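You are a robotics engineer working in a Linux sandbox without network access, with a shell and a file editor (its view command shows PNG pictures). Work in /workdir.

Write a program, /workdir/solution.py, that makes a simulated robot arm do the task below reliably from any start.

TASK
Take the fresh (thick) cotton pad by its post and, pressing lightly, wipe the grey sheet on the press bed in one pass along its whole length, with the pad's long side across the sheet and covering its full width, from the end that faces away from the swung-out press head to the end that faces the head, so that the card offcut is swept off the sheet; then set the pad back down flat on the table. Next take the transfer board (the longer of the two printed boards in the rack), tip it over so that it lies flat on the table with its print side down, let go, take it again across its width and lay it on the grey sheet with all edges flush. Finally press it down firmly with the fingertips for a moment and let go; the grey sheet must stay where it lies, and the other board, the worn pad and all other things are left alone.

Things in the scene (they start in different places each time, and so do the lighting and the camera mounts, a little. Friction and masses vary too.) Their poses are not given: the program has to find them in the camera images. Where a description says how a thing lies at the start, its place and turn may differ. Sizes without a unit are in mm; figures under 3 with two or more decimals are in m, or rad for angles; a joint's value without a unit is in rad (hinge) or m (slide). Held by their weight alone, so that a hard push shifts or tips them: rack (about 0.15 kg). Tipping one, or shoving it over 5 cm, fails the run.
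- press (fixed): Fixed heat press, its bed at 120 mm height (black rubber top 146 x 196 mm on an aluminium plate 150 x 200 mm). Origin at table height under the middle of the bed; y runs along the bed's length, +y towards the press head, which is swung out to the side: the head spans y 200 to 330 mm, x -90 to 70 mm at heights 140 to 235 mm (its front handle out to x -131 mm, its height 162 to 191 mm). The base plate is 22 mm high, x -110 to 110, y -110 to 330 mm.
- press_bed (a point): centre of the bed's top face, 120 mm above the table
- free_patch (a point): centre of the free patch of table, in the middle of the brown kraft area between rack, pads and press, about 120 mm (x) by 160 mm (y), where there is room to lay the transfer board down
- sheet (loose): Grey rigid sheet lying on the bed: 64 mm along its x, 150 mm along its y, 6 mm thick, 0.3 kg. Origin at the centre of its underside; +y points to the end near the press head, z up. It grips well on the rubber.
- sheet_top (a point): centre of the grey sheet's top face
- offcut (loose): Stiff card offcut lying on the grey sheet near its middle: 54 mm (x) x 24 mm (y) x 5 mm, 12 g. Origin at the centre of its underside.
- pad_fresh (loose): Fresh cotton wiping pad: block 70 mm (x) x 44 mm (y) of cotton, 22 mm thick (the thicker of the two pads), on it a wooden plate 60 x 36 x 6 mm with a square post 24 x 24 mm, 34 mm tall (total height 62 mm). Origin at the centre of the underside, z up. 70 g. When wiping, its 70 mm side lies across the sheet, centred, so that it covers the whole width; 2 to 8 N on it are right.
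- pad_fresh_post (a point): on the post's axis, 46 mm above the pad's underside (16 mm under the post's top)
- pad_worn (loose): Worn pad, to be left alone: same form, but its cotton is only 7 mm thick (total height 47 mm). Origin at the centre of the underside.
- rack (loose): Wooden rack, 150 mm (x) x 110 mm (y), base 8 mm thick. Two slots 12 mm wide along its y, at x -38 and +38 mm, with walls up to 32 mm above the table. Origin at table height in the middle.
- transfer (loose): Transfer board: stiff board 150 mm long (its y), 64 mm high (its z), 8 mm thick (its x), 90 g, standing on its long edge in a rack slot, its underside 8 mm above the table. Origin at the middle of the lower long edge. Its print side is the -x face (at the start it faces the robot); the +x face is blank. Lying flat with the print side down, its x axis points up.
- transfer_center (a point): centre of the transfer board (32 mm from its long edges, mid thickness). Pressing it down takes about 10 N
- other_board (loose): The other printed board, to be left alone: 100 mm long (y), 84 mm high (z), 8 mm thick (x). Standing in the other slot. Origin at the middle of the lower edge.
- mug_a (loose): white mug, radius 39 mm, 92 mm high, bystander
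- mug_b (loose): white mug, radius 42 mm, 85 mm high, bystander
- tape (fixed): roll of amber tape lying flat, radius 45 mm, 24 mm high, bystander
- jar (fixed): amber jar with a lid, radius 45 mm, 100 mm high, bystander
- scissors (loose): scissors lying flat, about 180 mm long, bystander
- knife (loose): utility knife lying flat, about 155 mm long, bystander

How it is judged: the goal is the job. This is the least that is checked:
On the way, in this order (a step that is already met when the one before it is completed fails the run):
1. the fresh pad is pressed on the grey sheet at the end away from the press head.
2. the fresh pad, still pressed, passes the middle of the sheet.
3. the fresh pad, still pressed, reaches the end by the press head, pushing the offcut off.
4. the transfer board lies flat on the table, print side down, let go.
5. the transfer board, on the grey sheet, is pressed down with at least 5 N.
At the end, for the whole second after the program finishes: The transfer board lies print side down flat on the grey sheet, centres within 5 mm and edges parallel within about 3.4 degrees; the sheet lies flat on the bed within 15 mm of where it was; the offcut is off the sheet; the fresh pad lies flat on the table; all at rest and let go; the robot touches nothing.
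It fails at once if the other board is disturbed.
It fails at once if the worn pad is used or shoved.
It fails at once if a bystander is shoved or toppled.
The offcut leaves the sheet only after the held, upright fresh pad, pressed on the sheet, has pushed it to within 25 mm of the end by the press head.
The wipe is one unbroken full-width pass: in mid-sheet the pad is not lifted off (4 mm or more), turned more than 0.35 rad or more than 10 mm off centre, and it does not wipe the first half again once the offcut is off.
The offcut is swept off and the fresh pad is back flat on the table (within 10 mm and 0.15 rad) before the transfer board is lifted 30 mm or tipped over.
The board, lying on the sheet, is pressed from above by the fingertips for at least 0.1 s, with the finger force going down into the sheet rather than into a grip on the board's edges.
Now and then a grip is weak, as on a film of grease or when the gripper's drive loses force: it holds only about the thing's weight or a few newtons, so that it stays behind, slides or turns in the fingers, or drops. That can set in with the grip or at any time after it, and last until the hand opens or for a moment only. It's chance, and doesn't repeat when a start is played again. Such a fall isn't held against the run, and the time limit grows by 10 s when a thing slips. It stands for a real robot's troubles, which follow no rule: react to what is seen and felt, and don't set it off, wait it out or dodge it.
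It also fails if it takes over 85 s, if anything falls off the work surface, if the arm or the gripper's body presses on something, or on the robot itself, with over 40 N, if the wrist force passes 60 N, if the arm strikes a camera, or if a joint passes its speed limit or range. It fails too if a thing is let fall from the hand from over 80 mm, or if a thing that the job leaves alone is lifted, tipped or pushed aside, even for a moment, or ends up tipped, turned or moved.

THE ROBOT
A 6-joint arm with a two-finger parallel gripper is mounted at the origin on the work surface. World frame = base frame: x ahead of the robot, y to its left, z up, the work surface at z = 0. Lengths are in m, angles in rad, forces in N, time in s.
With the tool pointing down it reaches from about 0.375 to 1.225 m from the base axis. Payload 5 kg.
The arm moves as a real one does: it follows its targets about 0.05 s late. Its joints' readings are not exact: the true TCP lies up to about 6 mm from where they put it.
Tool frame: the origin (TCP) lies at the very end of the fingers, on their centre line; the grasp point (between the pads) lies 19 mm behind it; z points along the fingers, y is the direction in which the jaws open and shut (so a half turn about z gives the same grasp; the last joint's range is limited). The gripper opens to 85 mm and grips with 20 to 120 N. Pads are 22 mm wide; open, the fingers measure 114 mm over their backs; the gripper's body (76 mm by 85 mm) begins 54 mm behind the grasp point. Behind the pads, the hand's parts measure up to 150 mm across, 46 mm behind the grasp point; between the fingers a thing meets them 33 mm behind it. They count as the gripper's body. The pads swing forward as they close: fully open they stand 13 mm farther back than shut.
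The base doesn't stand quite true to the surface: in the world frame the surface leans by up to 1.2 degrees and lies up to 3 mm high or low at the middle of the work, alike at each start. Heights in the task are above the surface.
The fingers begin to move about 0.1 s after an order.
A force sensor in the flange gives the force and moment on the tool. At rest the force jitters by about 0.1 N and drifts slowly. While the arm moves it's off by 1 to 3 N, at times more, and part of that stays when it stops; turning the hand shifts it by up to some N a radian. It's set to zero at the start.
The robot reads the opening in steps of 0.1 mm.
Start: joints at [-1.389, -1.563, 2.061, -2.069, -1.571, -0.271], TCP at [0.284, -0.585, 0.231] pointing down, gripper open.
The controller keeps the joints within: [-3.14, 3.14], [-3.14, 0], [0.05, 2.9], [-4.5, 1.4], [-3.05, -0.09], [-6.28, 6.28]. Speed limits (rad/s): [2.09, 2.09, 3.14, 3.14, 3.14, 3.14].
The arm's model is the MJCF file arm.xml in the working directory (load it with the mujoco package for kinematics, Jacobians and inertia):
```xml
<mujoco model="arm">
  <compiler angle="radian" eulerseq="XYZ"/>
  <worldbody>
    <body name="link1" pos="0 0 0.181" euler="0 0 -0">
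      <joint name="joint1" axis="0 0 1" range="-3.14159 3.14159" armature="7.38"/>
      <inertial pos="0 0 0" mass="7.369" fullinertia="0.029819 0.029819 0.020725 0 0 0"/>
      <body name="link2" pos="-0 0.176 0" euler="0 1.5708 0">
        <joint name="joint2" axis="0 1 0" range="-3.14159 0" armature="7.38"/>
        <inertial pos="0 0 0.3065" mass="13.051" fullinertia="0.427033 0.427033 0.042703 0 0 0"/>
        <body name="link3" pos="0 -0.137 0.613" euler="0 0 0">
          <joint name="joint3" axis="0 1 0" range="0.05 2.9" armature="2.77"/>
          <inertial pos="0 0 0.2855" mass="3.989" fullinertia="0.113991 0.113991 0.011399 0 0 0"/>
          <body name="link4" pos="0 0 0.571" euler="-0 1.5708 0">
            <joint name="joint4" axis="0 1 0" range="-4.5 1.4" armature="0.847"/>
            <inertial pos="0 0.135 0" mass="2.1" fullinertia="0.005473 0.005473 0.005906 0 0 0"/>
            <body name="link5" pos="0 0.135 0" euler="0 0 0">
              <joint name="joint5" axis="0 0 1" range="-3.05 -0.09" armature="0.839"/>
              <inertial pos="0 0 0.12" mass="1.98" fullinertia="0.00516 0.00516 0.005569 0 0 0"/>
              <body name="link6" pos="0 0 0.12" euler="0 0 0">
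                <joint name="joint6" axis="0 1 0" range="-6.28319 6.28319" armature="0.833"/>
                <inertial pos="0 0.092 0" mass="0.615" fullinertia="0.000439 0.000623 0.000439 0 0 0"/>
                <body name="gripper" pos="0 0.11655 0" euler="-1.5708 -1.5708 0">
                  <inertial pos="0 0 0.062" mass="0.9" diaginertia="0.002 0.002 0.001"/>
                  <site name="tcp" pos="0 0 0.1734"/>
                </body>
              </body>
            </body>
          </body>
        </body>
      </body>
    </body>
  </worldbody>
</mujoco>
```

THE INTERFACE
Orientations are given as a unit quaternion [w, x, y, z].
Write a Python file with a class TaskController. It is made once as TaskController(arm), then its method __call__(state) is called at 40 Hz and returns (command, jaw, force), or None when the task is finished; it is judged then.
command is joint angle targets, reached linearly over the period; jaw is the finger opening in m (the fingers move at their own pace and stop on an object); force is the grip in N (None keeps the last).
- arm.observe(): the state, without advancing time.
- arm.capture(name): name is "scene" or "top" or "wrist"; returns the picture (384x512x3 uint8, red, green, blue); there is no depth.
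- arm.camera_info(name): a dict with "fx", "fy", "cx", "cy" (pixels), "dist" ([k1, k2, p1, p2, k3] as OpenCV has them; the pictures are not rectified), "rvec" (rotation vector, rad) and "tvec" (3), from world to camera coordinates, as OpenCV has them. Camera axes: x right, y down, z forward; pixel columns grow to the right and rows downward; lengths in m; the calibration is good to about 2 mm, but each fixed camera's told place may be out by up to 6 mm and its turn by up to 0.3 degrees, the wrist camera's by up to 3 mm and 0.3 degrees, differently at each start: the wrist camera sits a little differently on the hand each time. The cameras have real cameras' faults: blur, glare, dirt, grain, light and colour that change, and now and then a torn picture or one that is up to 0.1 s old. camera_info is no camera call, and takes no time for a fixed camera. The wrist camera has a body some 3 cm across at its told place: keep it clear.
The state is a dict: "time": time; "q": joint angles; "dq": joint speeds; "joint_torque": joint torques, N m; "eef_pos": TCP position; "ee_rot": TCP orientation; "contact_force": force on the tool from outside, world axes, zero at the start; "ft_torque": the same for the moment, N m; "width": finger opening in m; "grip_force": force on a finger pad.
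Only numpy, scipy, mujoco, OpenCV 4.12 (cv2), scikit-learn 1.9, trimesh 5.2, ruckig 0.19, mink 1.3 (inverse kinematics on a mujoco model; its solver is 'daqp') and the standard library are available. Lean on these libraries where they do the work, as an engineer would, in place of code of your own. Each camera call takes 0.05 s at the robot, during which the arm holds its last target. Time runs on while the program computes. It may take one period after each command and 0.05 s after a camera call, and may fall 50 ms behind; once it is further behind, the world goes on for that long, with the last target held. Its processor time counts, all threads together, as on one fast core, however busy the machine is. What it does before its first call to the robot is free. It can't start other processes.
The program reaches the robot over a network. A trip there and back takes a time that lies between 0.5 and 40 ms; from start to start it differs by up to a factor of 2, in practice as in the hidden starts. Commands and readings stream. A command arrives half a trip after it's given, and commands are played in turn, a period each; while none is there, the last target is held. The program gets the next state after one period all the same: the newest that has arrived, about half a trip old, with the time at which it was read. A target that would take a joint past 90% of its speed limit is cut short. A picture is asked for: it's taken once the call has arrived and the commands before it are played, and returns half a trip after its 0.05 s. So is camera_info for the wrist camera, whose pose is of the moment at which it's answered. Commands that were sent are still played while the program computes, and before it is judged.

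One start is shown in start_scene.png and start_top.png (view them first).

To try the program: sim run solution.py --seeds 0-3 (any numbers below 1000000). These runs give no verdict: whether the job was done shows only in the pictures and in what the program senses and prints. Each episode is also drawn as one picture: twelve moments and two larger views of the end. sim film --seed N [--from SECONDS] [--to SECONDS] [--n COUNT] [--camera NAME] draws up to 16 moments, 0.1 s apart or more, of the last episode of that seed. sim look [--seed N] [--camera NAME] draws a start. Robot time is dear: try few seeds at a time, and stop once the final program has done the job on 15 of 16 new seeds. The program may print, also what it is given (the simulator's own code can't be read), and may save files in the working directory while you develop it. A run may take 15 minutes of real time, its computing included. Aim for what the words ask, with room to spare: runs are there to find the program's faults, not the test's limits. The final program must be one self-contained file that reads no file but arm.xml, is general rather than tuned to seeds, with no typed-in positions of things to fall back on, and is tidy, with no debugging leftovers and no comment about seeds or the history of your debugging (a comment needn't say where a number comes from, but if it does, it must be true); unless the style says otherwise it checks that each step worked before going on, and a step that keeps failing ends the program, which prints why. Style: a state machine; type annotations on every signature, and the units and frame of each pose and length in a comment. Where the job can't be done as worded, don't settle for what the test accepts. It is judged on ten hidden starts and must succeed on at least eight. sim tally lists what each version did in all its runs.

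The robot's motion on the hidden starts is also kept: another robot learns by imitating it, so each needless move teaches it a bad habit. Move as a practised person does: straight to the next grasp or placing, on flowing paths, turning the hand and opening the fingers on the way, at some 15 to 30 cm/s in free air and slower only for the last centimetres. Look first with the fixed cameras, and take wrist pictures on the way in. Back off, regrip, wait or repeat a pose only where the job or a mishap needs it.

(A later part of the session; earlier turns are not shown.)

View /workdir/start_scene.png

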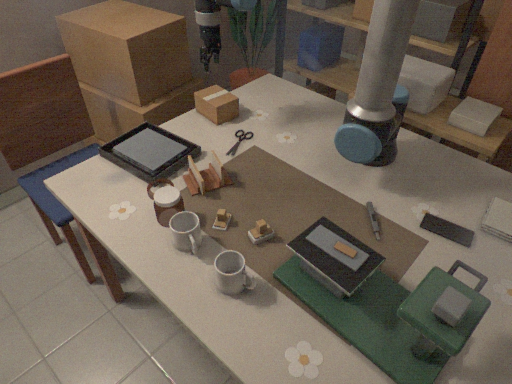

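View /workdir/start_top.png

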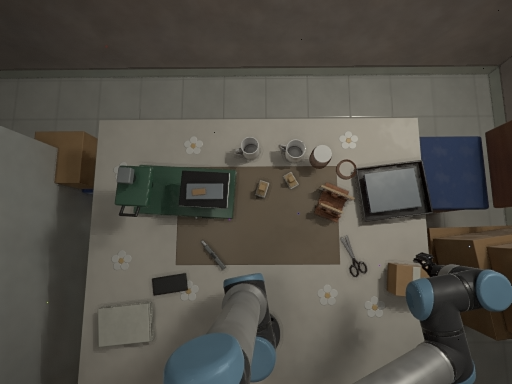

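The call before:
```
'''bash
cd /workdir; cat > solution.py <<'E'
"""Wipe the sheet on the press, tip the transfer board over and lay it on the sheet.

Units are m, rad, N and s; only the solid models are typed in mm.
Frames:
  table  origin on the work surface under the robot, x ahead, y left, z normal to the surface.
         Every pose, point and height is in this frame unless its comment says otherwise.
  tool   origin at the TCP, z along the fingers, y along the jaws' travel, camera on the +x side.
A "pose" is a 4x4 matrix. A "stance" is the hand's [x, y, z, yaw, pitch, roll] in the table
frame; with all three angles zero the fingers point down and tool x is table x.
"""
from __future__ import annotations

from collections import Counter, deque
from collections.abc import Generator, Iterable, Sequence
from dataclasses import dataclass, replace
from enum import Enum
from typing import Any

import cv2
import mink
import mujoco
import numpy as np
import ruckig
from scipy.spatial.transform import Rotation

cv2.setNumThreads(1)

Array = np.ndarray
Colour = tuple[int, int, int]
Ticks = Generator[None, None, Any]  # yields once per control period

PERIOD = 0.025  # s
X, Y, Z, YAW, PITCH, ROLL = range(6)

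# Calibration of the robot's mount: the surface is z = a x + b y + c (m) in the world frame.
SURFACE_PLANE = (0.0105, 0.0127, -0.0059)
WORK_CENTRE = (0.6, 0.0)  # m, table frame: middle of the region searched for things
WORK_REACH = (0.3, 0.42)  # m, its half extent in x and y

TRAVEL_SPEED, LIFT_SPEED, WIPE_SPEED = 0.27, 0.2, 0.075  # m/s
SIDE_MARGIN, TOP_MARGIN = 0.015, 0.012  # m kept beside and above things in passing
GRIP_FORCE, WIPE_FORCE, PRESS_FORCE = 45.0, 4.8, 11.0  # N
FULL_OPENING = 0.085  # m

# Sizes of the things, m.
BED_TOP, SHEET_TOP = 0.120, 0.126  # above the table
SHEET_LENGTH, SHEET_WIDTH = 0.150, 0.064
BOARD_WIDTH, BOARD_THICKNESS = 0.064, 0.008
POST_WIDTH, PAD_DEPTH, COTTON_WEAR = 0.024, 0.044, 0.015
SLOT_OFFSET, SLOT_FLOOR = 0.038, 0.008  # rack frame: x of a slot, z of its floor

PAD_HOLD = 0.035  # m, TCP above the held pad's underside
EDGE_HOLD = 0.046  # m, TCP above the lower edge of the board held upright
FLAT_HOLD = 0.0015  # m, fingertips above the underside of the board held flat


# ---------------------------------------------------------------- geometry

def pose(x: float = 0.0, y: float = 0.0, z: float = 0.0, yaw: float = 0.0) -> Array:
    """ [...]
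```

        radial = 1 + r2 * (k1 + r2 * (k2 + r2 * k3))
        u = x * radial + 2 * p1 * x * y + p2 * (r2 + 2 * x * x)
        v = y * radial + 2 * p2 * x * y + p1 * (r2 + 2 * y * y)
        return np.stack([self.lens["fx"] * u + self.lens["cx"], self.lens["fy"] * v + self.lens["cy"]], axis=-1)

    def without(self, parts: Iterable[Prism], frame: Array) -> View:
        """The same view, with the pixels covered by `parts` (at pose `frame`) not valid."""
        view = View(self.image, self.lens, self.camera_from_table)
        view.valid = self.valid.copy()
        for part in parts:
            outline = cv2.convexHull(self.project(apply(frame, part.corners)).round().astype(np.int32))
            cv2.fillConvexPoly(view.valid, outline, 0.0)
            cv2.polylines(view.valid, [outline], True, 0.0, 9)
        return view

    def rectify(self, frame: Array, half: Sequence[int], cell: float) -> tuple[Array, Array]:
        """Picture and validity on a grid [x, y] of +-half cells (m) in the xy plane of `frame`."""
        grid = np.mgrid[-half[0]:half[0] + 1, -half[1]:half[1] + 1, 0:1][..., 0].transpose(1, 2, 0)
        pixels = self.project(apply(frame, grid * cell)).astype(np.float32)
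        stride = float(np.linalg.norm(pixels[half[0] + 1, half[1]] - pixels[half[0], half[1]]))
        image = cv2.GaussianBlur(self.image, (0, 0), min(0.45 * stride, 3)) if stride > 1.2 else self.image
        return (cv2.remap(image, pixels, None, cv2.INTER_LINEAR, borderMode=cv2.BORDER_REPLICATE),
                cv2.remap(self.valid, pixels, None, cv2.INTER_NEAREST))


def render(model: Model, frame: Array, eye: Array, level: float, half: int, cell: float) -> Array:
    """How the model at pose `frame` looks from `eye`, once rectified at height `level`."""
    size = 2 * half + 1
    image = cv2.rectangle(np.empty((3 * size, 3 * size, 3), np.uint8), (0, 0), (3 * size,) * 2, model.ground, -1)
    local_eye = apply(np.linalg.inv(frame), eye)
    for part in sorted(model.parts, key=lambda p: (p.corners[0, Z], -np.linalg.norm(p.centre - local_eye))):
        rays = apply(frame, part.corners) - eye
        flat = eye[:2] + rays[:, :2] * (level - eye[Z]) / rays[:, Z:] - frame[:2, 3]
        pixels = (16 * (3 * (flat[:, ::-1] / cell + half) + 1)).round().astype(np.int32)
        shades = part.colours * (0.72 + 0.28 * part.normals @ frame[Z, :3])[:, None]
        for k in np.flatnonzero(part.normals @ local_eye > part.offsets):
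            cv2.fillConvexPoly(image, pixels[part.faces[k]], shades[k].tolist(), cv2.LINE_8, 4)
    return cv2.resize(image, (size, size), interpolation=cv2.INTER_AREA)


@dataclass
class Match:
    score: float  # about 1 for a perfect likeness, 0 for none
    pose: Array


def search(model: Model, views: Sequence[View], guess: Array, reach: Any, turns: Sequence[float],
           cell: float, count: int = 1) -> list[Match]:
    """Best places of the model within `reach` (m) of the pose `guess`, turned by one of `turns`.

    Rendered likenesses are slid over the views, rectified with `cell` m to the pixel.
    """
    level = guess[Z, 3] + model.level
    span = np.ceil(np.broadcast_to(reach, 2) / cell).astype(int)
    corners = apply(guess, np.vstack([part.corners for part in model.parts]))
    frames = [pose(*guess[:3, 3], turn) @ pose(*-guess[:3, 3]) @ guess for turn in turns]
    slack = np.ones((2 * round(0.009 / cell) + 1,) * 2, np.uint8)  # the cameras disagree a little
    total = np.zeros((len(frames), *(2 * span + 1)), np.float32)
    for rank, view in enumerate(views):
        slant = np.linalg.norm(view.eye[:2] - guess[:2, 3]) * abs(corners[:, Z] - level)
        radii = np.linalg.norm(corners[:, :2] - guess[:2, 3], axis=1) * (view.eye[Z] - level)
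        half = int(np.max((radii + slant) / (view.eye[Z] - corners[:, Z])) / cell) + 4
        seen = detail(*view.rectify(pose(*guess[:2, 3], level), span + half, cell))
        for scores, frame in zip(total, frames):
            likeness = detail(render(model, frame, view.eye, level, half, cell))
            fit = cv2.matchTemplate(seen, likeness, cv2.TM_CCORR) / (np.square(likeness).sum() * len(views))
            scores += cv2.dilate(fit, slack) if rank else fit
    matches, apart = [], int(0.055 / cell)
    for _ in range(count):
        k, i, j = np.unravel_index(total.argmax(), total.shape)
        matches.append(Match(float(total[k, i, j]), pose(*(np.array([i, j]) - span) * cell) @ frames[k]))
        total[:, max(i - apart, 0):i + apart + 1, max(j - apart, 0):j + apart + 1] = -1
    return matches


def best(matches: Iterable[Match]) -> Match:
    return max(matches, key=lambda match: match.score)


def nudged(frame: Array, step: Array) -> Array:
    """A pose shifted by step[:3] (m) and turned about its origin by step[3:] (rad); table axes."""
    return rigid(Rotation.from_rotvec(step[3:]) * Rotation.from_matrix(frame[:3, :3]), frame[:3, 3] + step[:3])


def fit_edges(model: Model, view: View, guess: Array, rise: float, tilt: float) -> Match:
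    """Refine a pose on the edges of the model's top faces; the score is the share of them seen.

    `rise` (m) and `tilt` (rad) say how far its height and lean may be from the guess.
    """
    rim = np.vstack([part.rim(0.003, 0.002) for part in model.parts[model.sharp:]])
    local_eye = apply(np.linalg.inv(guess), view.eye)
    rim = rim[~np.any([part.hides(local_eye, rim[:, :3]) for part in model.parts], axis=0)]
    colour = cv2.GaussianBlur(log_colour(view.image), (0, 0), 0.8) * np.float32([1, 0.5, 0.3])
    prior = np.diag(np.array([0.01, 0.01, rise, tilt, tilt, 0.1]) ** -2.0)
    total, frame, score = np.zeros(6), guess, 0.0
    for reach in (7.0, 4.0, 2.5, 2.0):  # pixels searched to either side of each edge
        points = apply(frame, rim[:, :3])
        pixels = view.project(points)
        along = view.project(apply(frame, rim[:, :3] + 1e-3 * rim[:, 3:])) - pixels
        across = along[:, ::-1] * [1, -1] / (np.linalg.norm(along, axis=1, keepdims=True) + 1e-9)
        offsets = np.arange(-reach - 1, reach + 1.1, 0.5)
        probes = (pixels[:, None] + offsets[:, None] * across[:, None]).astype(np.float32)
        usable = cv2.remap(view.valid, probes, None, cv2.INTER_NEAREST).min(axis=1) > 0
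        if usable.sum() < 12:
            return Match(0.0, guess)
        samples = cv2.remap(colour, probes[usable], None, cv2.INTER_LINEAR)
        slope = np.linalg.norm(samples[:, 2:] - samples[:, :-2], axis=2)
        rows, centres = np.arange(len(slope)), offsets[2:-2]
        peak = (slope[:, 1:-1] * np.exp(-0.5 * (centres / reach) ** 2)).argmax(axis=1)
        before, top, after = (slope[rows, peak + k] for k in range(3))
        miss = centres[peak] + 0.5 * np.clip((after - before) / (4 * top - 2 * (before + after) + 1e-6), -1, 1)
        strength = np.clip(top / 0.08, 0, 1) ** 2
        arms = points - frame[:3, 3]
        moves = [np.eye(3)[k] if k < 3 else np.cross(np.eye(3)[k - 3], arms) for k in range(6)]
        jacobian = np.stack([((view.project(points + 1e-4 * move) - pixels) * across).sum(axis=1)[usable] / 1e-4
                             for move in moves], axis=1)
        step = np.zeros(6)
        for _ in range(6):
            weight = strength / (1 + ((miss - jacobian @ step) / (0.3 * reach)) ** 2)
            step = np.linalg.solve(jacobian.T * weight @ jacobian + prior, jacobian.T * weight @ miss - prior @ total)
        total += step
        frame = nudged(guess, total)
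        score = float(np.mean((abs(miss - jacobian @ step) < 1.0) & (top > 0.03)))
    return Match(score, frame)


def measure(model: Model, view: View, guess: Array, reach: float, turn: float,
            rise: float = 0.004, tilt: float = 0.004) -> Match:
    """Pose from one wrist view, sought within `reach` (m) and `turn` (degrees) of `guess`."""
    found = search(model, [view], guess, reach, fan(turn, 3), 0.002)[0]
    return fit_edges(model, view, found.pose, rise, tilt)


def offcut_rear(view: View, sheet: Array) -> float | None:
    """Least y (m, sheet frame) of the orange offcut, or None if it is not seen on the sheet."""
    image, valid = view.rectify(sheet @ pose(z=0.009), (28, 72), 0.001)
    if valid.sum() < 1000:
        return None
    warmth = cv2.medianBlur(log_colour(image)[..., 1].copy(), 5)
    card = (warmth > np.percentile(warmth[valid > 0], 35) + 0.25) & (valid > 0)
    card = cv2.morphologyEx(card.astype(np.uint8), cv2.MORPH_OPEN, np.ones((7, 7), np.uint8))
    return (np.flatnonzero(card.any(axis=0))[0] - 72) / 1000 if card.sum() > 150 else None


def covers(thing: Placed, point: Array, margin: float) -> bool:
    """Whether a table-frame point lies over the thing's footprint, grown by `margin` (m)."""
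    model, frame = thing
    local = apply(np.linalg.inv(frame), point)
    return any(np.all(part.normals[2:] @ local < part.offsets[2:] + margin) for part in model.parts)


def pad_candidates(views: Sequence[View], centre: Array, reach: Any, taken: Iterable[Placed]) -> list[Match]:
    """Pad-like things within `reach` (m) of the pose `centre` and off the `taken` things, best first."""
    rough = [match for ground in (KRAFT, CLOTH)
             for match in search(replace(PAD, ground=ground), views, centre, reach, fan(80, 20), 0.005, 4)]
    taken, pads = list(taken), []
    for match in sorted(rough, key=lambda m: -m.score):
        if not any(covers(thing, match.pose[:3, 3], 0.01) for thing in taken):
            pads.append(match)
            taken.append((PAD, match.pose))
    return pads


def triangulate_pad(views: Sequence[View], guess: Array) -> tuple[Match, float]:
    """The pad in the top view, and the height (m) that the two views give its underside."""
    top, scene = (best(search(replace(PAD, ground=ground), [view], guess, 0.022, fan(10, 5), 0.002)[0]
                       for ground in (KRAFT, CLOTH)) for view in views)
    slants = [(guess[:2, 3] - view.eye[:2]) / view.eye[Z] for view in views]
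    parallax = slants[1] - slants[0]
    return top, float((scene.pose - top.pose)[:2, 3] @ parallax / (parallax @ parallax))


def find_boards(views: Sequence[View], rack: Array, cell: float) -> tuple[Match, Match]:
    """The transfer board and the other board in the rack, whose x axis points away from the robot."""
    def in_slot(model: Model, side: int) -> Match:
        return search(model, views, rack @ pose(side * SLOT_OFFSET, 0, SLOT_FLOOR), 0.02, fan(4, 4), cell)[0]

    pairs = [(in_slot(UPRIGHT_BOARD, side), in_slot(OTHER_BOARD, -side)) for side in (-1, 1)]
    return max(pairs, key=lambda pair: pair[0].score + pair[1].score)


def survey(views: Sequence[View]) -> dict[str, Placed] | None:
    """Everything that matters, from the top and scene views; None if something is missing."""
    centre = pose(*WORK_CENTRE)
    press = search(PRESS, views, centre, WORK_REACH, fan(175, 10), 0.014)[0]
    press = search(PRESS, views, press.pose, 0.025, fan(8, 2), 0.006)[0]
    sheet = search(SHEET, views, press.pose @ pose(z=BED_TOP), 0.03, fan(15, 3), 0.003)[0]
    rack = search(FULL_RACK, views, centre, WORK_REACH, fan(174, 12), 0.008)[0]
    rack = search(FULL_RACK, views, rack.pose, 0.015, fan(9, 3), 0.004)[0]
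    outwards = np.arctan2(rack.pose[Y, 3], rack.pose[X, 3]) / 2
    rack.pose = pose(*rack.pose[:3, 3], nearest(yaw_of(rack.pose), outwards, np.pi))
    board, other = find_boards(views, rack.pose, 0.003)
    things = {"press": (PRESS, press.pose), "rack": (RACK, rack.pose), "sheet": (SHEET, sheet.pose),
              "board": (UPRIGHT_BOARD, board.pose), "other board": (OTHER_BOARD, other.pose)}
    pads = [triangulate_pad(views, match.pose)
            for match in pad_candidates(views, centre, WORK_REACH, things.values())[:3]]
    pads = sorted(pads, key=lambda pad: -pad[0].score)[:2]
    if len(pads) < 2 or min(press.score, sheet.score, rack.score, pads[1][0].score) < 0.2:
        return None
    worn, fresh = sorted(pads, key=lambda pad: pad[1])
    things.update({"pad": (PAD, fresh[0].pose), "worn pad": (PAD, worn[0].pose)})
    for name, model, count in (("jar", JAR, 1), ("mug", MUG, 3)):
        matches = [match for match in search(model, views, centre, WORK_REACH, [0.0], 0.005, 8)
                   if not any(covers(thing, match.pose[:3, 3], 0.035) for thing in things.values())]
        things.update({f"{name} {k}": (model, match.pose) for k, match in enumerate(matches[:count])})
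    return things


# ---------------------------------------------------------------- planning

class Relief:
    """Height of the known things over the table, each widened by SIDE_MARGIN."""
    CELL = 0.005  # m
    ORIGIN = np.array([0.0, -0.8])  # m, table frame: cell [0, 0]
    SHAPE = (240, 320)

    def __init__(self, things: Iterable[Placed]) -> None:
        heights = np.zeros(self.SHAPE, np.float32)
        solids = [apply(frame, part.corners) for model, frame in things for part in model.parts]
        for corners in sorted(solids, key=lambda c: c[:, Z].max()):
            outline = cv2.convexHull(np.stack(self.cells(corners)[::-1], axis=1).astype(np.int32))
            cv2.fillConvexPoly(heights, outline, float(corners[:, Z].max()))
        width = 2 * round(SIDE_MARGIN / self.CELL) + 1
        self.heights = cv2.dilate(heights, cv2.getStructuringElement(cv2.MORPH_ELLIPSE, (width, width)))

    def cells(self, points: Array) -> tuple[Array, Array]:
        i, j = (np.clip(np.rint((points[..., k] - self.ORIGIN[k]) / self.CELL).astype(int), 0, self.SHAPE[k] - 1)
                for k in (X, Y))
        return i, j

    def floor(self, stances: Array, body: Array) -> Array:
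        """Lowest TCP height (m) at each stance that keeps `body` (tool-frame points) clear."""
        arms = body @ attitude(stances).as_matrix().transpose(0, 2, 1)
        return (self.heights[self.cells(arms + stances[:, None, :3])] - arms[..., Z]).max(axis=1) + TOP_MARGIN

    def room(self, points: Array) -> Array:
        """Sideways distance (m) from table-frame points (..., n, 3) to whatever reaches their height."""
        room = np.full(points.shape[:-2], np.inf)
        heights = points.reshape(-1, *points.shape[-2:])[0, :, Z]
        tiers = np.maximum(np.floor((heights - 0.004) / 0.015), 0) * 0.015
        for tier in np.unique(tiers[tiers < 0.24]):
            free = (self.heights <= tier).astype(np.uint8)
            distance = cv2.distanceTransform(free, cv2.DIST_L2, 3) - cv2.distanceTransform(1 - free, cv2.DIST_L2, 3)
            room = np.minimum(room, distance[self.cells(points[..., tiers == tier, :])].min(axis=-1) * self.CELL)
        return room


def elbow_span(stances: Array) -> Array:
    """Distance (m) from the shoulder to the first wrist joint at each stance (lengths of arm.xml)."""
    pointing = attitude(stances).apply([0, 0, 1])
    wrist = stances[:, :3] - 0.290 * pointing
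    radius = np.maximum(np.linalg.norm(wrist[:, :2], axis=1), 0.175)
    heading = np.arctan2(wrist[:, Y], wrist[:, X]) - np.arcsin(0.174 / radius)
    axis = np.c_[-np.sin(heading), np.cos(heading), np.zeros_like(heading)]
    link = np.cross(pointing, axis)
    link /= np.linalg.norm(link, axis=1, keepdims=True)
    return np.linalg.norm(wrist - 0.174 * axis - 0.120 * link - [0, 0, 0.181], axis=1)


@dataclass
class Tipping:
    grasp_yaw: float  # rad, hand's yaw when it takes the upright board
    release: Array  # stance with the leaning board's lower edge on the table
    lying: Array  # pose in which the board will come to lie


def plan_tipping(things: dict[str, Placed], top: View, hand_yaw: float) -> Tipping | None:
    """Where on the free table, which way and how steeply to lean the board before letting go."""
    board, sheet = things["board"][1], things["sheet"][1]
    relief = Relief(thing for name, thing in things.items() if name != "board")
    middle = np.mean([things[name][1][:2, 3] for name in ("rack", "press", "pad", "worn pad")], axis=0)
    cell, half = 0.005, 60
    seen = np.linalg.norm(detail(*top.rectify(pose(*middle), (half, half), cell)), axis=2)
    clutter = cv2.blur((seen > 0.9).astype(np.float32), (25, 25))  # flat things, edge of the kraft
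    cells = np.mgrid[-42:13:3, -30:31:3].reshape(2, -1).T
    spots = middle + cells * cell
    spot_cost = 4 * np.linalg.norm(spots - middle, axis=1) + 10 * clutter[tuple((cells + half).T)]
    falls = np.arange(24) * np.pi / 12  # heading in which the board's top edge falls
    open_hand = hull_points(gripper_parts(FULL_OPENING) + WRIST_PARTS[:2])
    leaning_hand = hull_points(gripper_parts(0.07) + WRIST_PARTS[:2] + [box(34, 82, -160, -126, x=x) for x in (-78, 78)])
    plans = []
    for lean, lean_cost in ((0.7, 0.0), (0.45, 1.0)):
        # With the board's middle at the origin and falling towards +y:
        tcp = [0, EDGE_HOLD * np.sin(lean) - 0.036, EDGE_HOLD * np.cos(lean) + BOARD_THICKNESS / 2 * np.sin(lean)]
        body = np.vstack([apply(tool_pose(stance(*tcp, 0, -lean)), leaning_hand),
                          apply(tool_pose(stance(0, 0, 0, 0)), open_hand),
                          hull_points([box(150, 64, 0, 8)])])
        body = body[body[:, Z] < 0.14]
        body = body[np.unique(np.floor(body / 0.022), axis=0, return_index=True)[1]]
        turned = np.array([apply(pose(yaw=fall - np.pi / 2), body) for fall in falls])
        room = relief.room(turned[:, None] + np.c_[spots, np.zeros(len(spots))][:, None])
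        for fall, gap in zip(falls, room):
            places = apply(pose(yaw=fall - np.pi / 2), tcp) + np.c_[spots, np.zeros(len(spots))]
            span = np.minimum(elbow_span(np.c_[places, np.tile([fall - np.pi / 2, 0, -lean], (len(spots), 1))]),
                              elbow_span(np.c_[spots, np.zeros((len(spots), 4))]))
            cost = spot_cost + lean_cost + 60 * np.maximum(0.02 - gap, 0) + 20 * np.maximum(0.3 - span, 0)
            cost[(gap <= 0) | (span < 0.262)] = np.inf
            k = int(cost.argmin())
            for side in (-1, 1):  # the camera may be at either end of the board
                grasp = nearest(yaw_of(board) + side * np.pi / 2, hand_yaw)
                yaw = nearest(fall - side * np.pi / 2, grasp)
                last = nearest(yaw_of(sheet) + np.pi / 2, yaw)
                if np.isfinite(cost[k]) and max(abs(grasp), abs(yaw), abs(last)) < 4.7:
                    turning = 0.3 * abs(grasp - hand_yaw) + 0.5 * abs(yaw - grasp) + 0.3 * abs(last - yaw)
                    plan = Tipping(grasp, stance(*places[k], yaw, -side * lean), pose(*spots[k], 0, yaw - np.pi / 2))
                    plans.append((cost[k] + turning, plan))
    return min(plans, key=lambda plan: plan[0])[1] if plans else None


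def stroke(change: Array, speed: float) -> Array:
    """Per-period stance steps of a jerk-limited, rest-to-rest move by `change` (speed in m/s)."""
    size = np.maximum([np.linalg.norm(change[:3]), abs(change[YAW]), np.linalg.norm(change[PITCH:])], 1e-5)
    request = ruckig.InputParameter(1)
    request.target_position = [1.0]
    request.max_velocity = [min([speed, 1.6, 0.9] / size)]
    request.max_acceleration = [min([1.0, 5.0, 3.0] / size)]
    request.max_jerk = [min([7.0, 35.0, 20.0] / size)]
    trajectory = ruckig.Trajectory(1)
    ruckig.Ruckig(1).calculate(request, trajectory)
    times = np.linspace(0, trajectory.duration, int(trajectory.duration / PERIOD) + 2)
    return np.diff([trajectory.at_time(t)[0][0] for t in times])[:, None] * change


def upwards(distance: float) -> Array:
    return stance(0, 0, distance, 0)


class Motion:
    """The commanded stance, the overlapping strokes still to be played, and their joint angles."""

    def __init__(self, joints: Array, tool: Array) -> None:
        self._arm = mink.Configuration(mujoco.MjModel.from_xml_path("arm.xml"), joints)
        self._task = mink.FrameTask("tcp", "site", position_cost=1.0, orientation_cost=1.0)
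        self.now = stance_of(tool, joints[0] - joints[5])
        self.ahead = np.zeros((0, 6))

    @property
    def goal(self) -> Array:
        return self.now + self.ahead.sum(axis=0)

    def add(self, steps: Array, delay: int = 0) -> None:
        """Lay stance steps over those already queued, starting `delay` periods from now."""
        self.ahead = np.pad(self.ahead, ((0, max(delay + len(steps) - len(self.ahead), 0)), (0, 0)))
        self.ahead[delay:delay + len(steps)] += steps

    def brake(self, periods: int) -> None:
        self.ahead = self.ahead[:1].sum(axis=0) * np.linspace(1, 0, periods + 1)[1:, None]

    def dive(self, goal: Array, speed: float = LIFT_SPEED) -> None:
        """Queue a descent to the stance `goal`, lining up during its first part."""
        change = goal - self.goal
        sideways, down = stroke(change - upwards(change[Z]), TRAVEL_SPEED), stroke(upwards(change[Z]), speed)
        self.add(sideways)
        self.add(down, max(len(sideways) - 2 * len(down) // 3, 0))

    def hop(self, goal: Array, relief: Relief, body: Array) -> None:
        """Queue a move to the stance `goal`, arched just enough for `body` (tool-frame points)."""
        start = self.goal
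        change = goal - start

        def route(steps: Array) -> tuple[Array, Array]:
            path = start + steps.cumsum(axis=0)
            away = np.minimum(*(np.abs(path - end) @ [1, 1, 0, 0.08, 0.08, 0.08] for end in (start, goal)))
            return path[:, Z], np.where(away > 0.001, relief.floor(path, body), -np.inf)

        direct = stroke(change, TRAVEL_SPEED)
        if np.all(np.greater_equal(*route(direct))):
            self.add(direct)
            return
        across = stroke(change - upwards(change[Z]), TRAVEL_SPEED)
        floor = route(across)[1] - start[Z] - 1e-6
        apex = max(floor.max() + 0.004, 0.0, change[Z])
        up, down = stroke(upwards(apex), LIFT_SPEED), stroke(upwards(change[Z] - apex), LIFT_SPEED)
        ticks = np.arange(len(across))

        def height(steps: Array, lead: int) -> Array:
            return np.r_[0, steps[:, Z].cumsum()][np.clip(ticks + lead + 1, 0, len(steps))]

        wait = next(n for n in range(len(up) + 1) if np.all(height(up, n) >= floor))
        fall = next(n for n in range(max(len(across) - len(down), len(up) - wait - 6), len(across) + len(up) + 1)
                    if np.all(height(up, wait) + height(down, -n) >= floor))
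        self.add(up)
        self.add(across, wait)
        self.add(down, max(wait + fall, 0))

    def advance(self) -> Array:
        """Play one period; returns the joint targets (rad)."""
        self.now, self.ahead = self.now + self.ahead[:1].sum(axis=0), self.ahead[1:]
        self._task.set_target(mink.SE3.from_matrix(WORLD_FROM_TABLE @ tool_pose(self.now)))
        for _ in range(2):
            self._arm.integrate_inplace(mink.solve_ik(self._arm, [self._task], 1.0, "daqp", 1e-9), 1.0)
        return self._arm.q.copy()


# ---------------------------------------------------------------- the task

class Step(Enum):
    SURVEY = "survey"
    TAKE_PAD = "take_pad"
    SET_PAD_ON_SHEET = "set_pad_on_sheet"
    WIPE = "wipe"
    RETURN_PAD = "return_pad"
    TAKE_BOARD = "take_board"
    TIP_BOARD = "tip_board"
    RETAKE_BOARD = "retake_board"
    LAY_BOARD = "lay_board"
    PRESS_BOARD = "press_board"
    FIND_PAD = "find_pad"
    FIND_BOARD = "find_board"
    DONE = "done"


class Setback(Exception):
    """A step did not work; the machine goes on with `remedy`."""

    def __init__(self, reason: str, remedy: Step) -> None:
        super().__init__(reason)
        self.remedy = remedy


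@dataclass
class Hold:
    name: str
    model: Model
    pose: Array  # of the thing, in the tool frame
    width: float  # m, finger opening on it
    remedy: Step  # what to do if it is lost


class TaskController:
    """State machine: each step is a generator that yields every period and returns the next step."""
    MAX_SETBACKS = 3  # per step
    SEEN = 0.5  # least share of a thing's edges that must be found

    def __init__(self, arm: Any) -> None:
        self.arm = arm
        self.state = arm.observe()
        self.motion = Motion(self.state["q"], self.tool())
        self.lens = arm.camera_info("wrist")
        self.camera_from_tool = extrinsics(self.lens) @ self.tool()
        self.opening = FULL_OPENING  # m, ordered
        self.forces: deque[float] = deque(maxlen=40)  # N, recent upward force on the tool
        self.things: dict[str, Placed] = {}
        self.hold: Hold | None = None
        self.top: View | None = None  # top view of the undisturbed scene
        self.pad_home = np.eye(4)  # pose in which the fresh pad stood
        self.tipping: Tipping | None = None
        self.unloaded = 0.0  # N, force reading just before the last touch
        self.wiped = False
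        self.step = Step.SURVEY
        self.machine = self.run()

    def __call__(self, state: dict[str, Any]) -> tuple[Array, float, float] | None:
        self.state = state
        self.forces.append(float(TABLE_FROM_WORLD[Z, :3] @ state["contact_force"]))
        try:
            next(self.machine)
        except StopIteration:
            return None
        return self.motion.advance(), self.opening, GRIP_FORCE

    def run(self) -> Ticks:
        setbacks: Counter[Step] = Counter()
        while self.step is not Step.DONE:
            try:
                self.step = yield from getattr(self, self.step.value)()
            except Setback as setback:
                print(f"{self.state['time']:.1f} s, {self.step.value}: {setback}")
                self.motion.brake(8)
                setbacks[self.step] += 1
                while len(self.motion.ahead):
                    yield
                if setbacks[self.step] > self.MAX_SETBACKS or setback.remedy is Step.DONE:
                    print(f"giving up in {self.step.value}: {setback}")
                    return
                self.step = setback.remedy
        print(f"done after {self.state['time']:.1f} s")

    # ------------------------------------------------------------ sensing

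    def tool(self) -> Array:
        """Measured pose of the tool."""
        turn = Rotation.from_quat(self.state["ee_rot"], scalar_first=True)
        return TABLE_FROM_WORLD @ rigid(turn, self.state["eef_pos"])

    def where(self, name: str) -> Array:
        return self.things[name][1]

    def fixed_views(self) -> list[View]:
        lenses = {name: self.arm.camera_info(name) for name in ("top", "scene")}
        return [View(self.arm.capture(name), lens, extrinsics(lens)) for name, lens in lenses.items()]

    def wrist_view(self) -> View:
        """A wrist picture with the gripper masked; the hand must be at rest."""
        image = self.arm.capture("wrist")
        tool = tool_pose(self.motion.now)
        view = View(image, self.lens, self.camera_from_tool @ np.linalg.inv(tool))
        return view.without(gripper_parts(self.state["width"]), tool)

    def arrive(self) -> Ticks:
        """Finish the queued motion; returns a wrist view, taken once the arm has caught up."""
        yield from self.play()
        yield from self.pause(0.1)
        return self.wrist_view()

    def measure_hold(self, view: View) -> View:
        """Update how the held thing sits in the hand; returns the view with that thing masked."""
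        tool = tool_pose(self.motion.now)
        found = measure(self.hold.model, view, tool @ self.hold.pose, 0.012, 0, rise=0.005, tilt=0.01)
        if found.score < self.SEEN:
            raise self.lost("is not where it should be in the hand")
        self.hold.pose = np.linalg.inv(tool) @ found.pose
        return view.without(self.hold.model.parts, found.pose)

    def measure_sheet(self, view: View) -> Array:
        found = measure(SHEET, view, self.where("sheet"), 0.02, 3)
        if found.score < self.SEEN:
            raise Setback("the sheet is not seen", self.step)
        self.things["sheet"] = (SHEET, found.pose)
        return found.pose

    # ------------------------------------------------------------ acting

    def lost(self, how: str) -> Setback:
        return Setback(f"the {self.hold.name} {how}", self.hold.remedy)

    def tick(self) -> Ticks:
        """Let one period pass, feeling whether the held thing is still there."""
        yield
        if self.hold and self.state["width"] < self.hold.width - 0.003:
            raise self.lost("slipped from the fingers")

    def pause(self, seconds: float) -> Ticks:
        for _ in range(round(seconds / PERIOD)):
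            yield from self.tick()

    def play(self, left: int = 0) -> Ticks:
        """Play the queued motion until `left` periods of it remain."""
        while len(self.motion.ahead) > left:
            yield from self.tick()

    def travel(self, goal: Array, opening: float | None = None) -> None:
        """Queue a move to the stance `goal` that clears all things, for fingers `opening` (m) apart."""
        body = hull_points(gripper_parts(max(self.state["width"], opening or 0.0)) + WRIST_PARTS)
        if self.hold:
            body = np.vstack([body, apply(self.hold.pose, hull_points(self.hold.model.parts))])
        others = (thing for name, thing in self.things.items() if not self.hold or name != self.hold.name)
        self.motion.hop(goal, Relief(others), body)

    def carrying(self, target: Array) -> Array:
        """Stance that brings the held thing to the pose `target`."""
        return stance_of(target @ np.linalg.inv(self.hold.pose), self.motion.now[YAW])

    def touch(self, depth: float, speed: float) -> Ticks:
        """Finish the queued descent and creep on, at `speed` (m/s) and by at most `depth` (m),
        until something is felt. Returns whether it was; the hand then rests lightly on it."""
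        lowest = self.motion.goal[Z] - depth
        while self.motion.now[Z] > lowest:
            slow = len(self.motion.ahead) <= 4
            if slow:
                self.motion.add(upwards(-speed * PERIOD)[None])
            yield from self.tick()
            self.unloaded = float(np.median(self.forces))
            if self.forces[-1] - self.unloaded > (2.8 if slow else 8.0):
                self.motion.brake(0)
                self.motion.now[Z] = self.tool()[Z, 3]
                return True
        return False

    def lean_on(self, force: float) -> Generator[None, None, float]:
        """One period of pressing down with `force` (N); returns the force felt."""
        felt = self.forces[-1] - self.unloaded
        self.motion.add(upwards(np.clip(0.00025 * (felt - force), -0.003, 0.003) * PERIOD)[None])
        yield from self.tick()
        return felt

    def grasp(self, name: str, width: float, remedy: Step) -> Ticks:
        """Shut the fingers, as the queued motion ends, on a thing `width` (m) across."""
        yield from self.play(2)
        self.opening = 0.0
        widths = deque([1.0] * 3, maxlen=3)
        for tick in range(60):
            yield
            widths.append(self.state["width"])
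            if widths[0] - widths[-1] < 0.0005 and (self.state["grip_force"] > 10 or tick > 16):
                break
        if abs(widths[-1] - width + 0.001) > 0.003:
            self.opening = min(width + 0.02, FULL_OPENING)
            yield from self.pause(0.35)
            raise Setback(f"the fingers shut to {1000 * widths[-1]:.0f} mm, not on the {name}", remedy)
        model, frame = self.things[name]
        self.hold = Hold(name, model, np.linalg.inv(tool_pose(self.motion.goal)) @ frame, widths[-1], remedy)

    def release(self, opening: float) -> Ticks:
        """Open towards `opening` (m); returns as soon as the fingers are off the thing."""
        hold, self.hold, self.opening = self.hold, None, opening
        self.things[hold.name] = (hold.model, tool_pose(self.motion.now) @ hold.pose)
        for _ in range(40):
            yield
            if self.state["width"] > hold.width + 0.002:
                return
        raise Setback("the fingers do not open", Step.DONE)

    # ------------------------------------------------------------ steps

    def survey(self) -> Ticks:
        views = self.fixed_views()
        things = survey(views)
        yield
        if things is None:
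            raise Setback("the press, the sheet, the rack or a pad is not seen", Step.SURVEY)
        self.things, self.top, self.pad_home = things, views[0], things["pad"][1]
        self.tipping = plan_tipping(things, self.top, self.pad_grasp_yaw())
        if self.tipping is None:
            raise Setback("no room to tip the board over", Step.SURVEY)
        return Step.TAKE_PAD

    def pad_grasp_yaw(self) -> float:
        """Hand's yaw (rad) for the pad's post. If there is room, the jaws take it fore and aft,
        so that a finger pushes the pad along the wipe."""
        pad, bearing = self.where("pad"), np.arctan2(self.where("pad")[Y, 3], self.where("pad")[X, 3])
        yaws = nearest(yaw_of(pad) + np.arange(4) * np.pi / 2, bearing)
        hand = hull_points(gripper_parts(POST_WIDTH + 0.02))
        relief = Relief(thing for name, thing in self.things.items() if name != "pad")
        room = relief.room(np.array([apply(tool_pose(stance(*pad[:2, 3], pad[Z, 3] + PAD_HOLD, yaw)), hand)
                                     for yaw in yaws]))
        return float(yaws[np.argmin(abs(yaws - bearing) + [0, 4, 0, 4] + 600 * np.maximum(-room, 0))])

    def take_pad(self) -> Ticks:
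        pad, yaw = self.where("pad"), self.pad_grasp_yaw()
        self.opening = POST_WIDTH + 0.02
        self.travel(stance(*pad[:2, 3], pad[Z, 3] + 0.105, yaw))
        view = yield from self.arrive()
        found = best(measure(PAD, view, pad @ pose(z=-wear), 0.02, 9, rise=0.01) for wear in (0, COTTON_WEAR))
        if found.score < self.SEEN:
            raise Setback("the pad is not seen", Step.FIND_PAD)
        if found.pose[Z, 3] < pad[Z, 3] - 0.6 * COTTON_WEAR:
            self.things["pad"], self.things["worn pad"] = self.things["worn pad"], self.things["pad"]
            self.pad_home = self.where("pad")
            raise Setback("this pad is the thin one", Step.TAKE_PAD)
        pad = pose(*found.pose[:2, 3], pad[Z, 3], yaw_of(found.pose))
        if np.allclose(self.pad_home, self.where("pad")):
            self.pad_home = pad
        self.things["pad"] = (PAD, pad)
        self.motion.dive(stance(*pad[:2, 3], pad[Z, 3] + PAD_HOLD, nearest(yaw_of(pad), yaw, np.pi / 2)))
        yield from self.grasp("pad", POST_WIDTH, Step.FIND_PAD)
        return Step.RETURN_PAD if self.wiped else Step.SET_PAD_ON_SHEET

    def on_sheet(self, along: float, above: float, half_turns: int) -> Array:
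        """Stance with the held thing squarely over the sheet, at y = `along` (m, sheet frame) and
        `above` (m) its top."""
        sheet = self.where("sheet")
        top = pose(*sheet[:2, 3], sheet[Z, 3] + SHEET_TOP - BED_TOP, yaw_of(sheet))
        return self.carrying(top @ pose(0, along, above, half_turns * np.pi))

    def set_pad_on_sheet(self) -> Ticks:
        sideways = abs(self.hold.pose[X, X]) > 0.7  # the camera looks across the sheet
        if sideways:
            flip = min((0, 1), key=lambda k: abs(self.on_sheet(0, 0, k)[YAW] - self.motion.now[YAW]))
        else:
            flip = int(self.hold.pose[X, Y] < 0)  # the camera must lead
        self.travel(self.on_sheet(-0.078, 0.025, flip) if sideways else self.on_sheet(-0.055, 0.06, flip))
        felt_height = self.on_sheet(0, 0, flip)[Z]
        view = self.measure_hold((yield from self.arrive()))
        rear = offcut_rear(view, self.measure_sheet(view))
        start = min(-0.064, (0.0 if rear is None else rear) - PAD_DEPTH / 2 - 0.005)
        self.motion.dive(self.on_sheet(start, 0.0025, flip))
        self.note("pad", felt_height, self.on_sheet(0, 0, flip)[Z], rear)
        if not (yield from self.touch(0.015, 0.006)):
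            raise self.lost("does not meet the sheet")
        return Step.WIPE

    def wipe(self) -> Ticks:
        sheet = self.where("sheet")
        pad = np.linalg.inv(sheet) @ tool_pose(self.motion.now) @ self.hold.pose  # sheet frame
        for _ in range(80):
            if abs((yield from self.lean_on(WIPE_FORCE)) - WIPE_FORCE) < 1.8:
                break
        else:
            raise self.lost("cannot be pressed on the sheet")
        for step in stroke(np.r_[sheet[:2, Y] * (0.065 - pad[Y, 3]), 0, 0, 0, 0], WIPE_SPEED):
            self.motion.add(step[None])
            yield from self.lean_on(WIPE_FORCE)
        for _ in range(3):
            yield from self.lean_on(WIPE_FORCE)
        view = self.measure_hold(self.wrist_view())
        if offcut_rear(view, sheet) is not None:
            raise Setback("the offcut is still on the sheet", Step.SET_PAD_ON_SHEET)
        self.wiped = True
        # The jaws centre the post, so any offset seen along them is the camera's own.
        self.camera_from_tool = self.camera_from_tool @ pose(y=self.hold.pose[Y, 3])
        self.hold.pose[Y, 3] = 0.0
        self.hold.pose[Z, 3] = self.motion.now[Z] - SHEET_TOP
        return Step.RETURN_PAD

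    def return_pad(self) -> Ticks:
        self.travel(self.carrying(self.pad_home @ pose(z=0.0025)))
        yield from self.touch(0.007, 0.008)
        yield from self.release(POST_WIDTH + 0.016)
        found = measure(PAD, self.wrist_view(), self.pad_home, 0.012, 0, rise=0.005, tilt=0.03)
        if found.score < self.SEEN or found.pose[Z, Z] < np.cos(0.12) or found.pose[Z, 3] > 0.009:
            raise Setback("the pad is not flat on the table", Step.FIND_PAD)
        return Step.TAKE_BOARD

    def take_board(self) -> Ticks:
        board, yaw = self.where("board"), self.tipping.grasp_yaw
        self.travel(stance(*board[:2, 3], 0.115, yaw))
        self.opening = BOARD_THICKNESS + 0.028
        view = yield from self.arrive()
        found = measure(UPRIGHT_BOARD, view, board, 0.022, 6)
        if found.score < self.SEEN:
            raise Setback("the board is not seen standing", Step.FIND_BOARD)
        board = pose(*found.pose[:2, 3], board[Z, 3], yaw_of(found.pose))
        self.things["board"] = (UPRIGHT_BOARD, board)
        self.motion.dive(stance(*board[:2, 3], board[Z, 3] + EDGE_HOLD, nearest(yaw_of(board) + np.pi / 2, yaw, np.pi)))
        yield from self.grasp("board", BOARD_THICKNESS, Step.FIND_BOARD)
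        return Step.TIP_BOARD

    def tip_board(self) -> Ticks:
        self.travel(self.tipping.release + upwards(0.003))
        yield from self.touch(0.007, 0.01)
        yield from self.release(0.07)
        # The board sinks with the lower finger, and slides off it as the hand draws back.
        yield from self.pause(0.2)
        self.things["board"] = (FLAT_BOARD, self.tipping.lying)
        self.motion.add(stroke(np.r_[-0.022 * tool_pose(self.motion.now)[:3, Z], 0, 0, 0], 0.1))
        yield from self.play(6)
        return Step.RETAKE_BOARD

    def retake_board(self) -> Ticks:
        board = self.where("board")
        yaw = nearest(yaw_of(board) + np.pi / 2, self.motion.now[YAW], np.pi)
        self.travel(stance(*board[:2, 3], board[Z, 3] + 0.065, yaw), FULL_OPENING)
        self.opening = 0.078
        view = yield from self.arrive()
        found = measure(FLAT_BOARD, view, board, 0.025, 6, tilt=0.03)
        if found.score < self.SEEN:
            raise Setback("the board is not seen lying flat", Step.FIND_BOARD)
        self.note("flat", found.pose[Z, 3])
        yaw = nearest(yaw_of(found.pose) + np.pi / 2, yaw, np.pi)
        self.motion.dive(stance(*found.pose[:2, 3], board[Z, 3] + 0.004 - finger_setback(self.opening), yaw))
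        if not (yield from self.touch(0.011, 0.005)):
            raise Setback("the fingertips do not find the table", Step.FIND_BOARD)
        support = self.motion.now[Z] + finger_setback(self.opening)
        self.note("table", *self.motion.now[:2], support)
        self.things["board"] = (FLAT_BOARD, pose(*found.pose[:2, 3], support, yaw_of(found.pose)))
        # The fingertips swing forward as they shut, so the hand rises by as much.
        self.motion.now[Z] += 0.0005
        rise = support + FLAT_HOLD - finger_setback(BOARD_WIDTH) - self.motion.now[Z]
        self.motion.add(stroke(upwards(rise), LIFT_SPEED))
        yield from self.play(4)
        yield from self.grasp("board", BOARD_WIDTH, Step.FIND_BOARD)
        return Step.LAY_BOARD

    def lay_board(self) -> Ticks:
        flip = int(self.hold.pose[X, Y] < 0)  # the camera leads, to see the far ends of board and sheet
        self.travel(self.on_sheet(-0.035, 0.025, flip))
        view = self.measure_hold((yield from self.arrive()))
        self.measure_sheet(view)
        self.motion.dive(self.on_sheet(0, 0.0025, flip))
        self.note("lay", self.motion.goal[Z] - 0.0025)
        yield from self.touch(0.005, 0.008)
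        yield from self.release(BOARD_WIDTH + 0.012)
        return Step.PRESS_BOARD

    def press_board(self) -> Ticks:
        top = self.where("board")[Z, 3] + BOARD_THICKNESS
        self.motion.add(stroke(upwards(top + 0.005 - self.motion.now[Z]), LIFT_SPEED))
        yield from self.play(4)
        self.opening = 0.004
        yield from self.pause(0.45)
        self.motion.add(stroke(upwards(-0.003), LIFT_SPEED))
        if not (yield from self.touch(0.008, 0.008)):
            raise Setback("the board is not felt on the sheet", Step.FIND_BOARD)
        self.note("press", *self.motion.now[:2], self.motion.now[Z] - SHEET_TOP - BOARD_THICKNESS)
        firm = 0
        for _ in range(120):
            firm += (yield from self.lean_on(PRESS_FORCE)) > PRESS_FORCE - 2
            if firm * PERIOD > 0.4:
                break
        else:
            raise Setback("the press does not get firm", Step.FIND_BOARD)
        self.motion.add(stroke(upwards(0.05), LIFT_SPEED))
        view = yield from self.arrive()
        found = measure(replace(FLAT_BOARD, ground=RUBBER), view, self.where("board"), 0.015, 3, tilt=0.02)
        error = np.linalg.inv(self.where("sheet")) @ found.pose  # sheet frame
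        self.note("final", *error[:3, 3], nearest(yaw_of(error), 0, np.pi))
        if (found.score < self.SEEN or np.linalg.norm(error[:2, 3]) > 0.003
                or abs(nearest(yaw_of(error), 0, np.pi)) > 0.035):
            raise Setback("the board is not flush with the sheet", Step.FIND_BOARD)
        return Step.DONE

    def note(self, *a: Any) -> None:
        pass

    def find_pad(self) -> Ticks:
        yield
        raise Setback("not yet", Step.DONE)

    find_board = find_pad
E
cat > dev/t3.py <<'E'
import sys,pickle,time;sys.path.insert(0,'.')
from solution import *
def draw(img,v,parts,T,col,k=1):
    for p in parts:
        uv=v.project(apply(T,p.corners))
        for f in p.faces[:2]: cv2.polylines(img,[np.round(((uv[f]+.5)*k-.5)*16).astype('i4')],True,col,1,cv2.LINE_AA,4)
if __name__=='__main__':
  out=[]
  for k in range(16):
    d=pickle.load(open(f'data/cap{k}.pkl','rb'))
    V=[View(d[n][int(sys.argv[1])],d[n+'_info'],extrinsics(d[n+'_info'])) for n in('top','scene')]
    t=time.process_time();th=survey(V);t1=time.process_time()
    c=TaskController.__new__(TaskController);c.things=th;y=c.pad_grasp_yaw()
    p=plan_tipping(th,V[0],y);t2=time.process_time()
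    rack=th['rack'][1]
    sc=[round(sum(search(m,V,rack@pose(s*side*.038,0,.008),.02,fan(4,4),.003)[0].score for m,s in((UPRIGHT_BOARD,1),(OTHER_BOARD,-1))),2) for side in(-1,1)]
    print(k,f'{t1-t:.2f} {t2-t1:.2f}',sc,'pad',th['pad'][1][:2,3].round(3),round(y,2),round(nearest(y-yaw_of(th['pad'][1]),0,np.pi),2),round(p.grasp_yaw,2),p.release.round(3),elbow_span(p.release[None]).round(3))
    im=cv2.resize(V[0].image,None,fx=1.5,fy=1.5)
    for n,(m,T) in th.items():
        if n!='press':draw(im,V[0],m.parts[:1],T,(255,0,0) if n in('pad','board') else (0,0,255),1.5)
    draw(im,V[0],FLAT_BOARD.parts,p.lying,(0,255,0),1.5);draw(im,V[0],gripper_parts(.07)[:2],tool_pose(p.release),(255,255,0),1.5)
    out.append(im[180:420,130:570])
  cv2.imwrite('pics/a.png',np.vstack([np.hstack(out[i:i+4]) for i in range(0,16,4)])[...,::-1])
E
OMP_NUM_THREADS=1 python dev/t3.py 0
```

View /workdir/pics/a.png

```text
0 0.90 0.22 [0.91, 0.68] pad [ 0.527 -0.062] 0.96 -0.0 1.26 [ 0.402 -0.116  0.038  2.618  0.    -0.7  ] [0.301]
1 0.86 0.16 [0.88, 0.86] pad [0.568 0.055] 1.05 -0.0 1.78 [ 0.493 -0.058  0.038  2.618  0.    -0.7  ] [0.327]
2 0.85 0.18 [0.75, 0.8] pad [ 0.683 -0.058] -0.52 0.0 1.13 [ 0.552 -0.041  0.038  0.785  0.    -0.7  ] [0.295]
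3 0.84 0.16 [0.99, 0.95] pad [ 0.577 -0.05 ] -1.57 0.0 -1.26 [ 0.468 -0.11   0.038 -0.524  0.     0.7  ] [0.34]
4 0.85 0.20 [0.77, 0.86] pad [0.607 0.049] -1.4 0.0 -2.04 [ 0.507 -0.016  0.038 -0.524  0.     0.7  ] [0.317]
5 0.85 0.16 [0.93, 0.7] pad [0.558 0.084] -0.17 -0.0 -1.15 [ 0.526 -0.044  0.038 -0.524  0.     0.7  ] [0.347]
6 0.90 0.21 [0.87, 0.86] pad [ 0.692 -0.03 ] 0.87 0.0 1.47 [ 0.629 -0.161  0.043  1.571  0.    -0.45 ] [0.395]
7 0.90 0.16 [0.9, 0.73] pad [ 0.593 -0.072] 0.96 0.0 1.78 [ 0.449 -0.1    0.038  2.618  0.    -0.7  ] [0.321]
8 0.90 0.22 [0.74, 0.77] pad [ 0.617 -0.092] -1.48 0.0 1.31 [ 0.583 -0.251  0.038  1.571  0.    -0.7  ] [0.329]
9 0.90 0.18 [0.74, 0.96] pad [0.667 0.015] -0.87 0.0 -1.73 [ 0.487 -0.034  0.038 -3.403  0.     0.7  ] [0.42]
10 0.87 0.19 [0.91, 0.83] pad [ 0.7   -0.043] 1.4 0.0 1.83 [ 0.462 -0.075  0.038  2.618  0.    -0.7  ] [0.313]
11 0.86 0.15 [0.55, 0.46] pad [0.479 0.054] 0.87 0.0 -0.94 [0.569 0.002 0.038 0.785 0.    0.7  ] [0.617]
12 0.87 0.20 [0.98, 0.77] pad [ 0.58  -0.022] -0.26 -0.0 -1.31 [ 0.448 -0.056  0.038 -0.524  0.     0.7  ] [0.292]
13 0.87 0.16 [0.81, 1.04] pad [ 0.57  -0.085] 0.44 0.0 1.31 [ 0.428 -0.067  0.038 -0.262  0.    -0.7  ] [0.35]
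14 0.88 0.19 [0.61, 0.63] pad [ 0.481 -0.202] 0.0 0.0 1.59 [ 0.441 -0.065  0.038  2.618  0.    -0.7  ] [0.293]
15 0.85 0.15 [0.91, 0.72] pad [ 0.653 -0.065] -1.13 0.0 -0.89 [ 0.616  0.076  0.038 -0.262  0.     0.7  ] [0.444]
```

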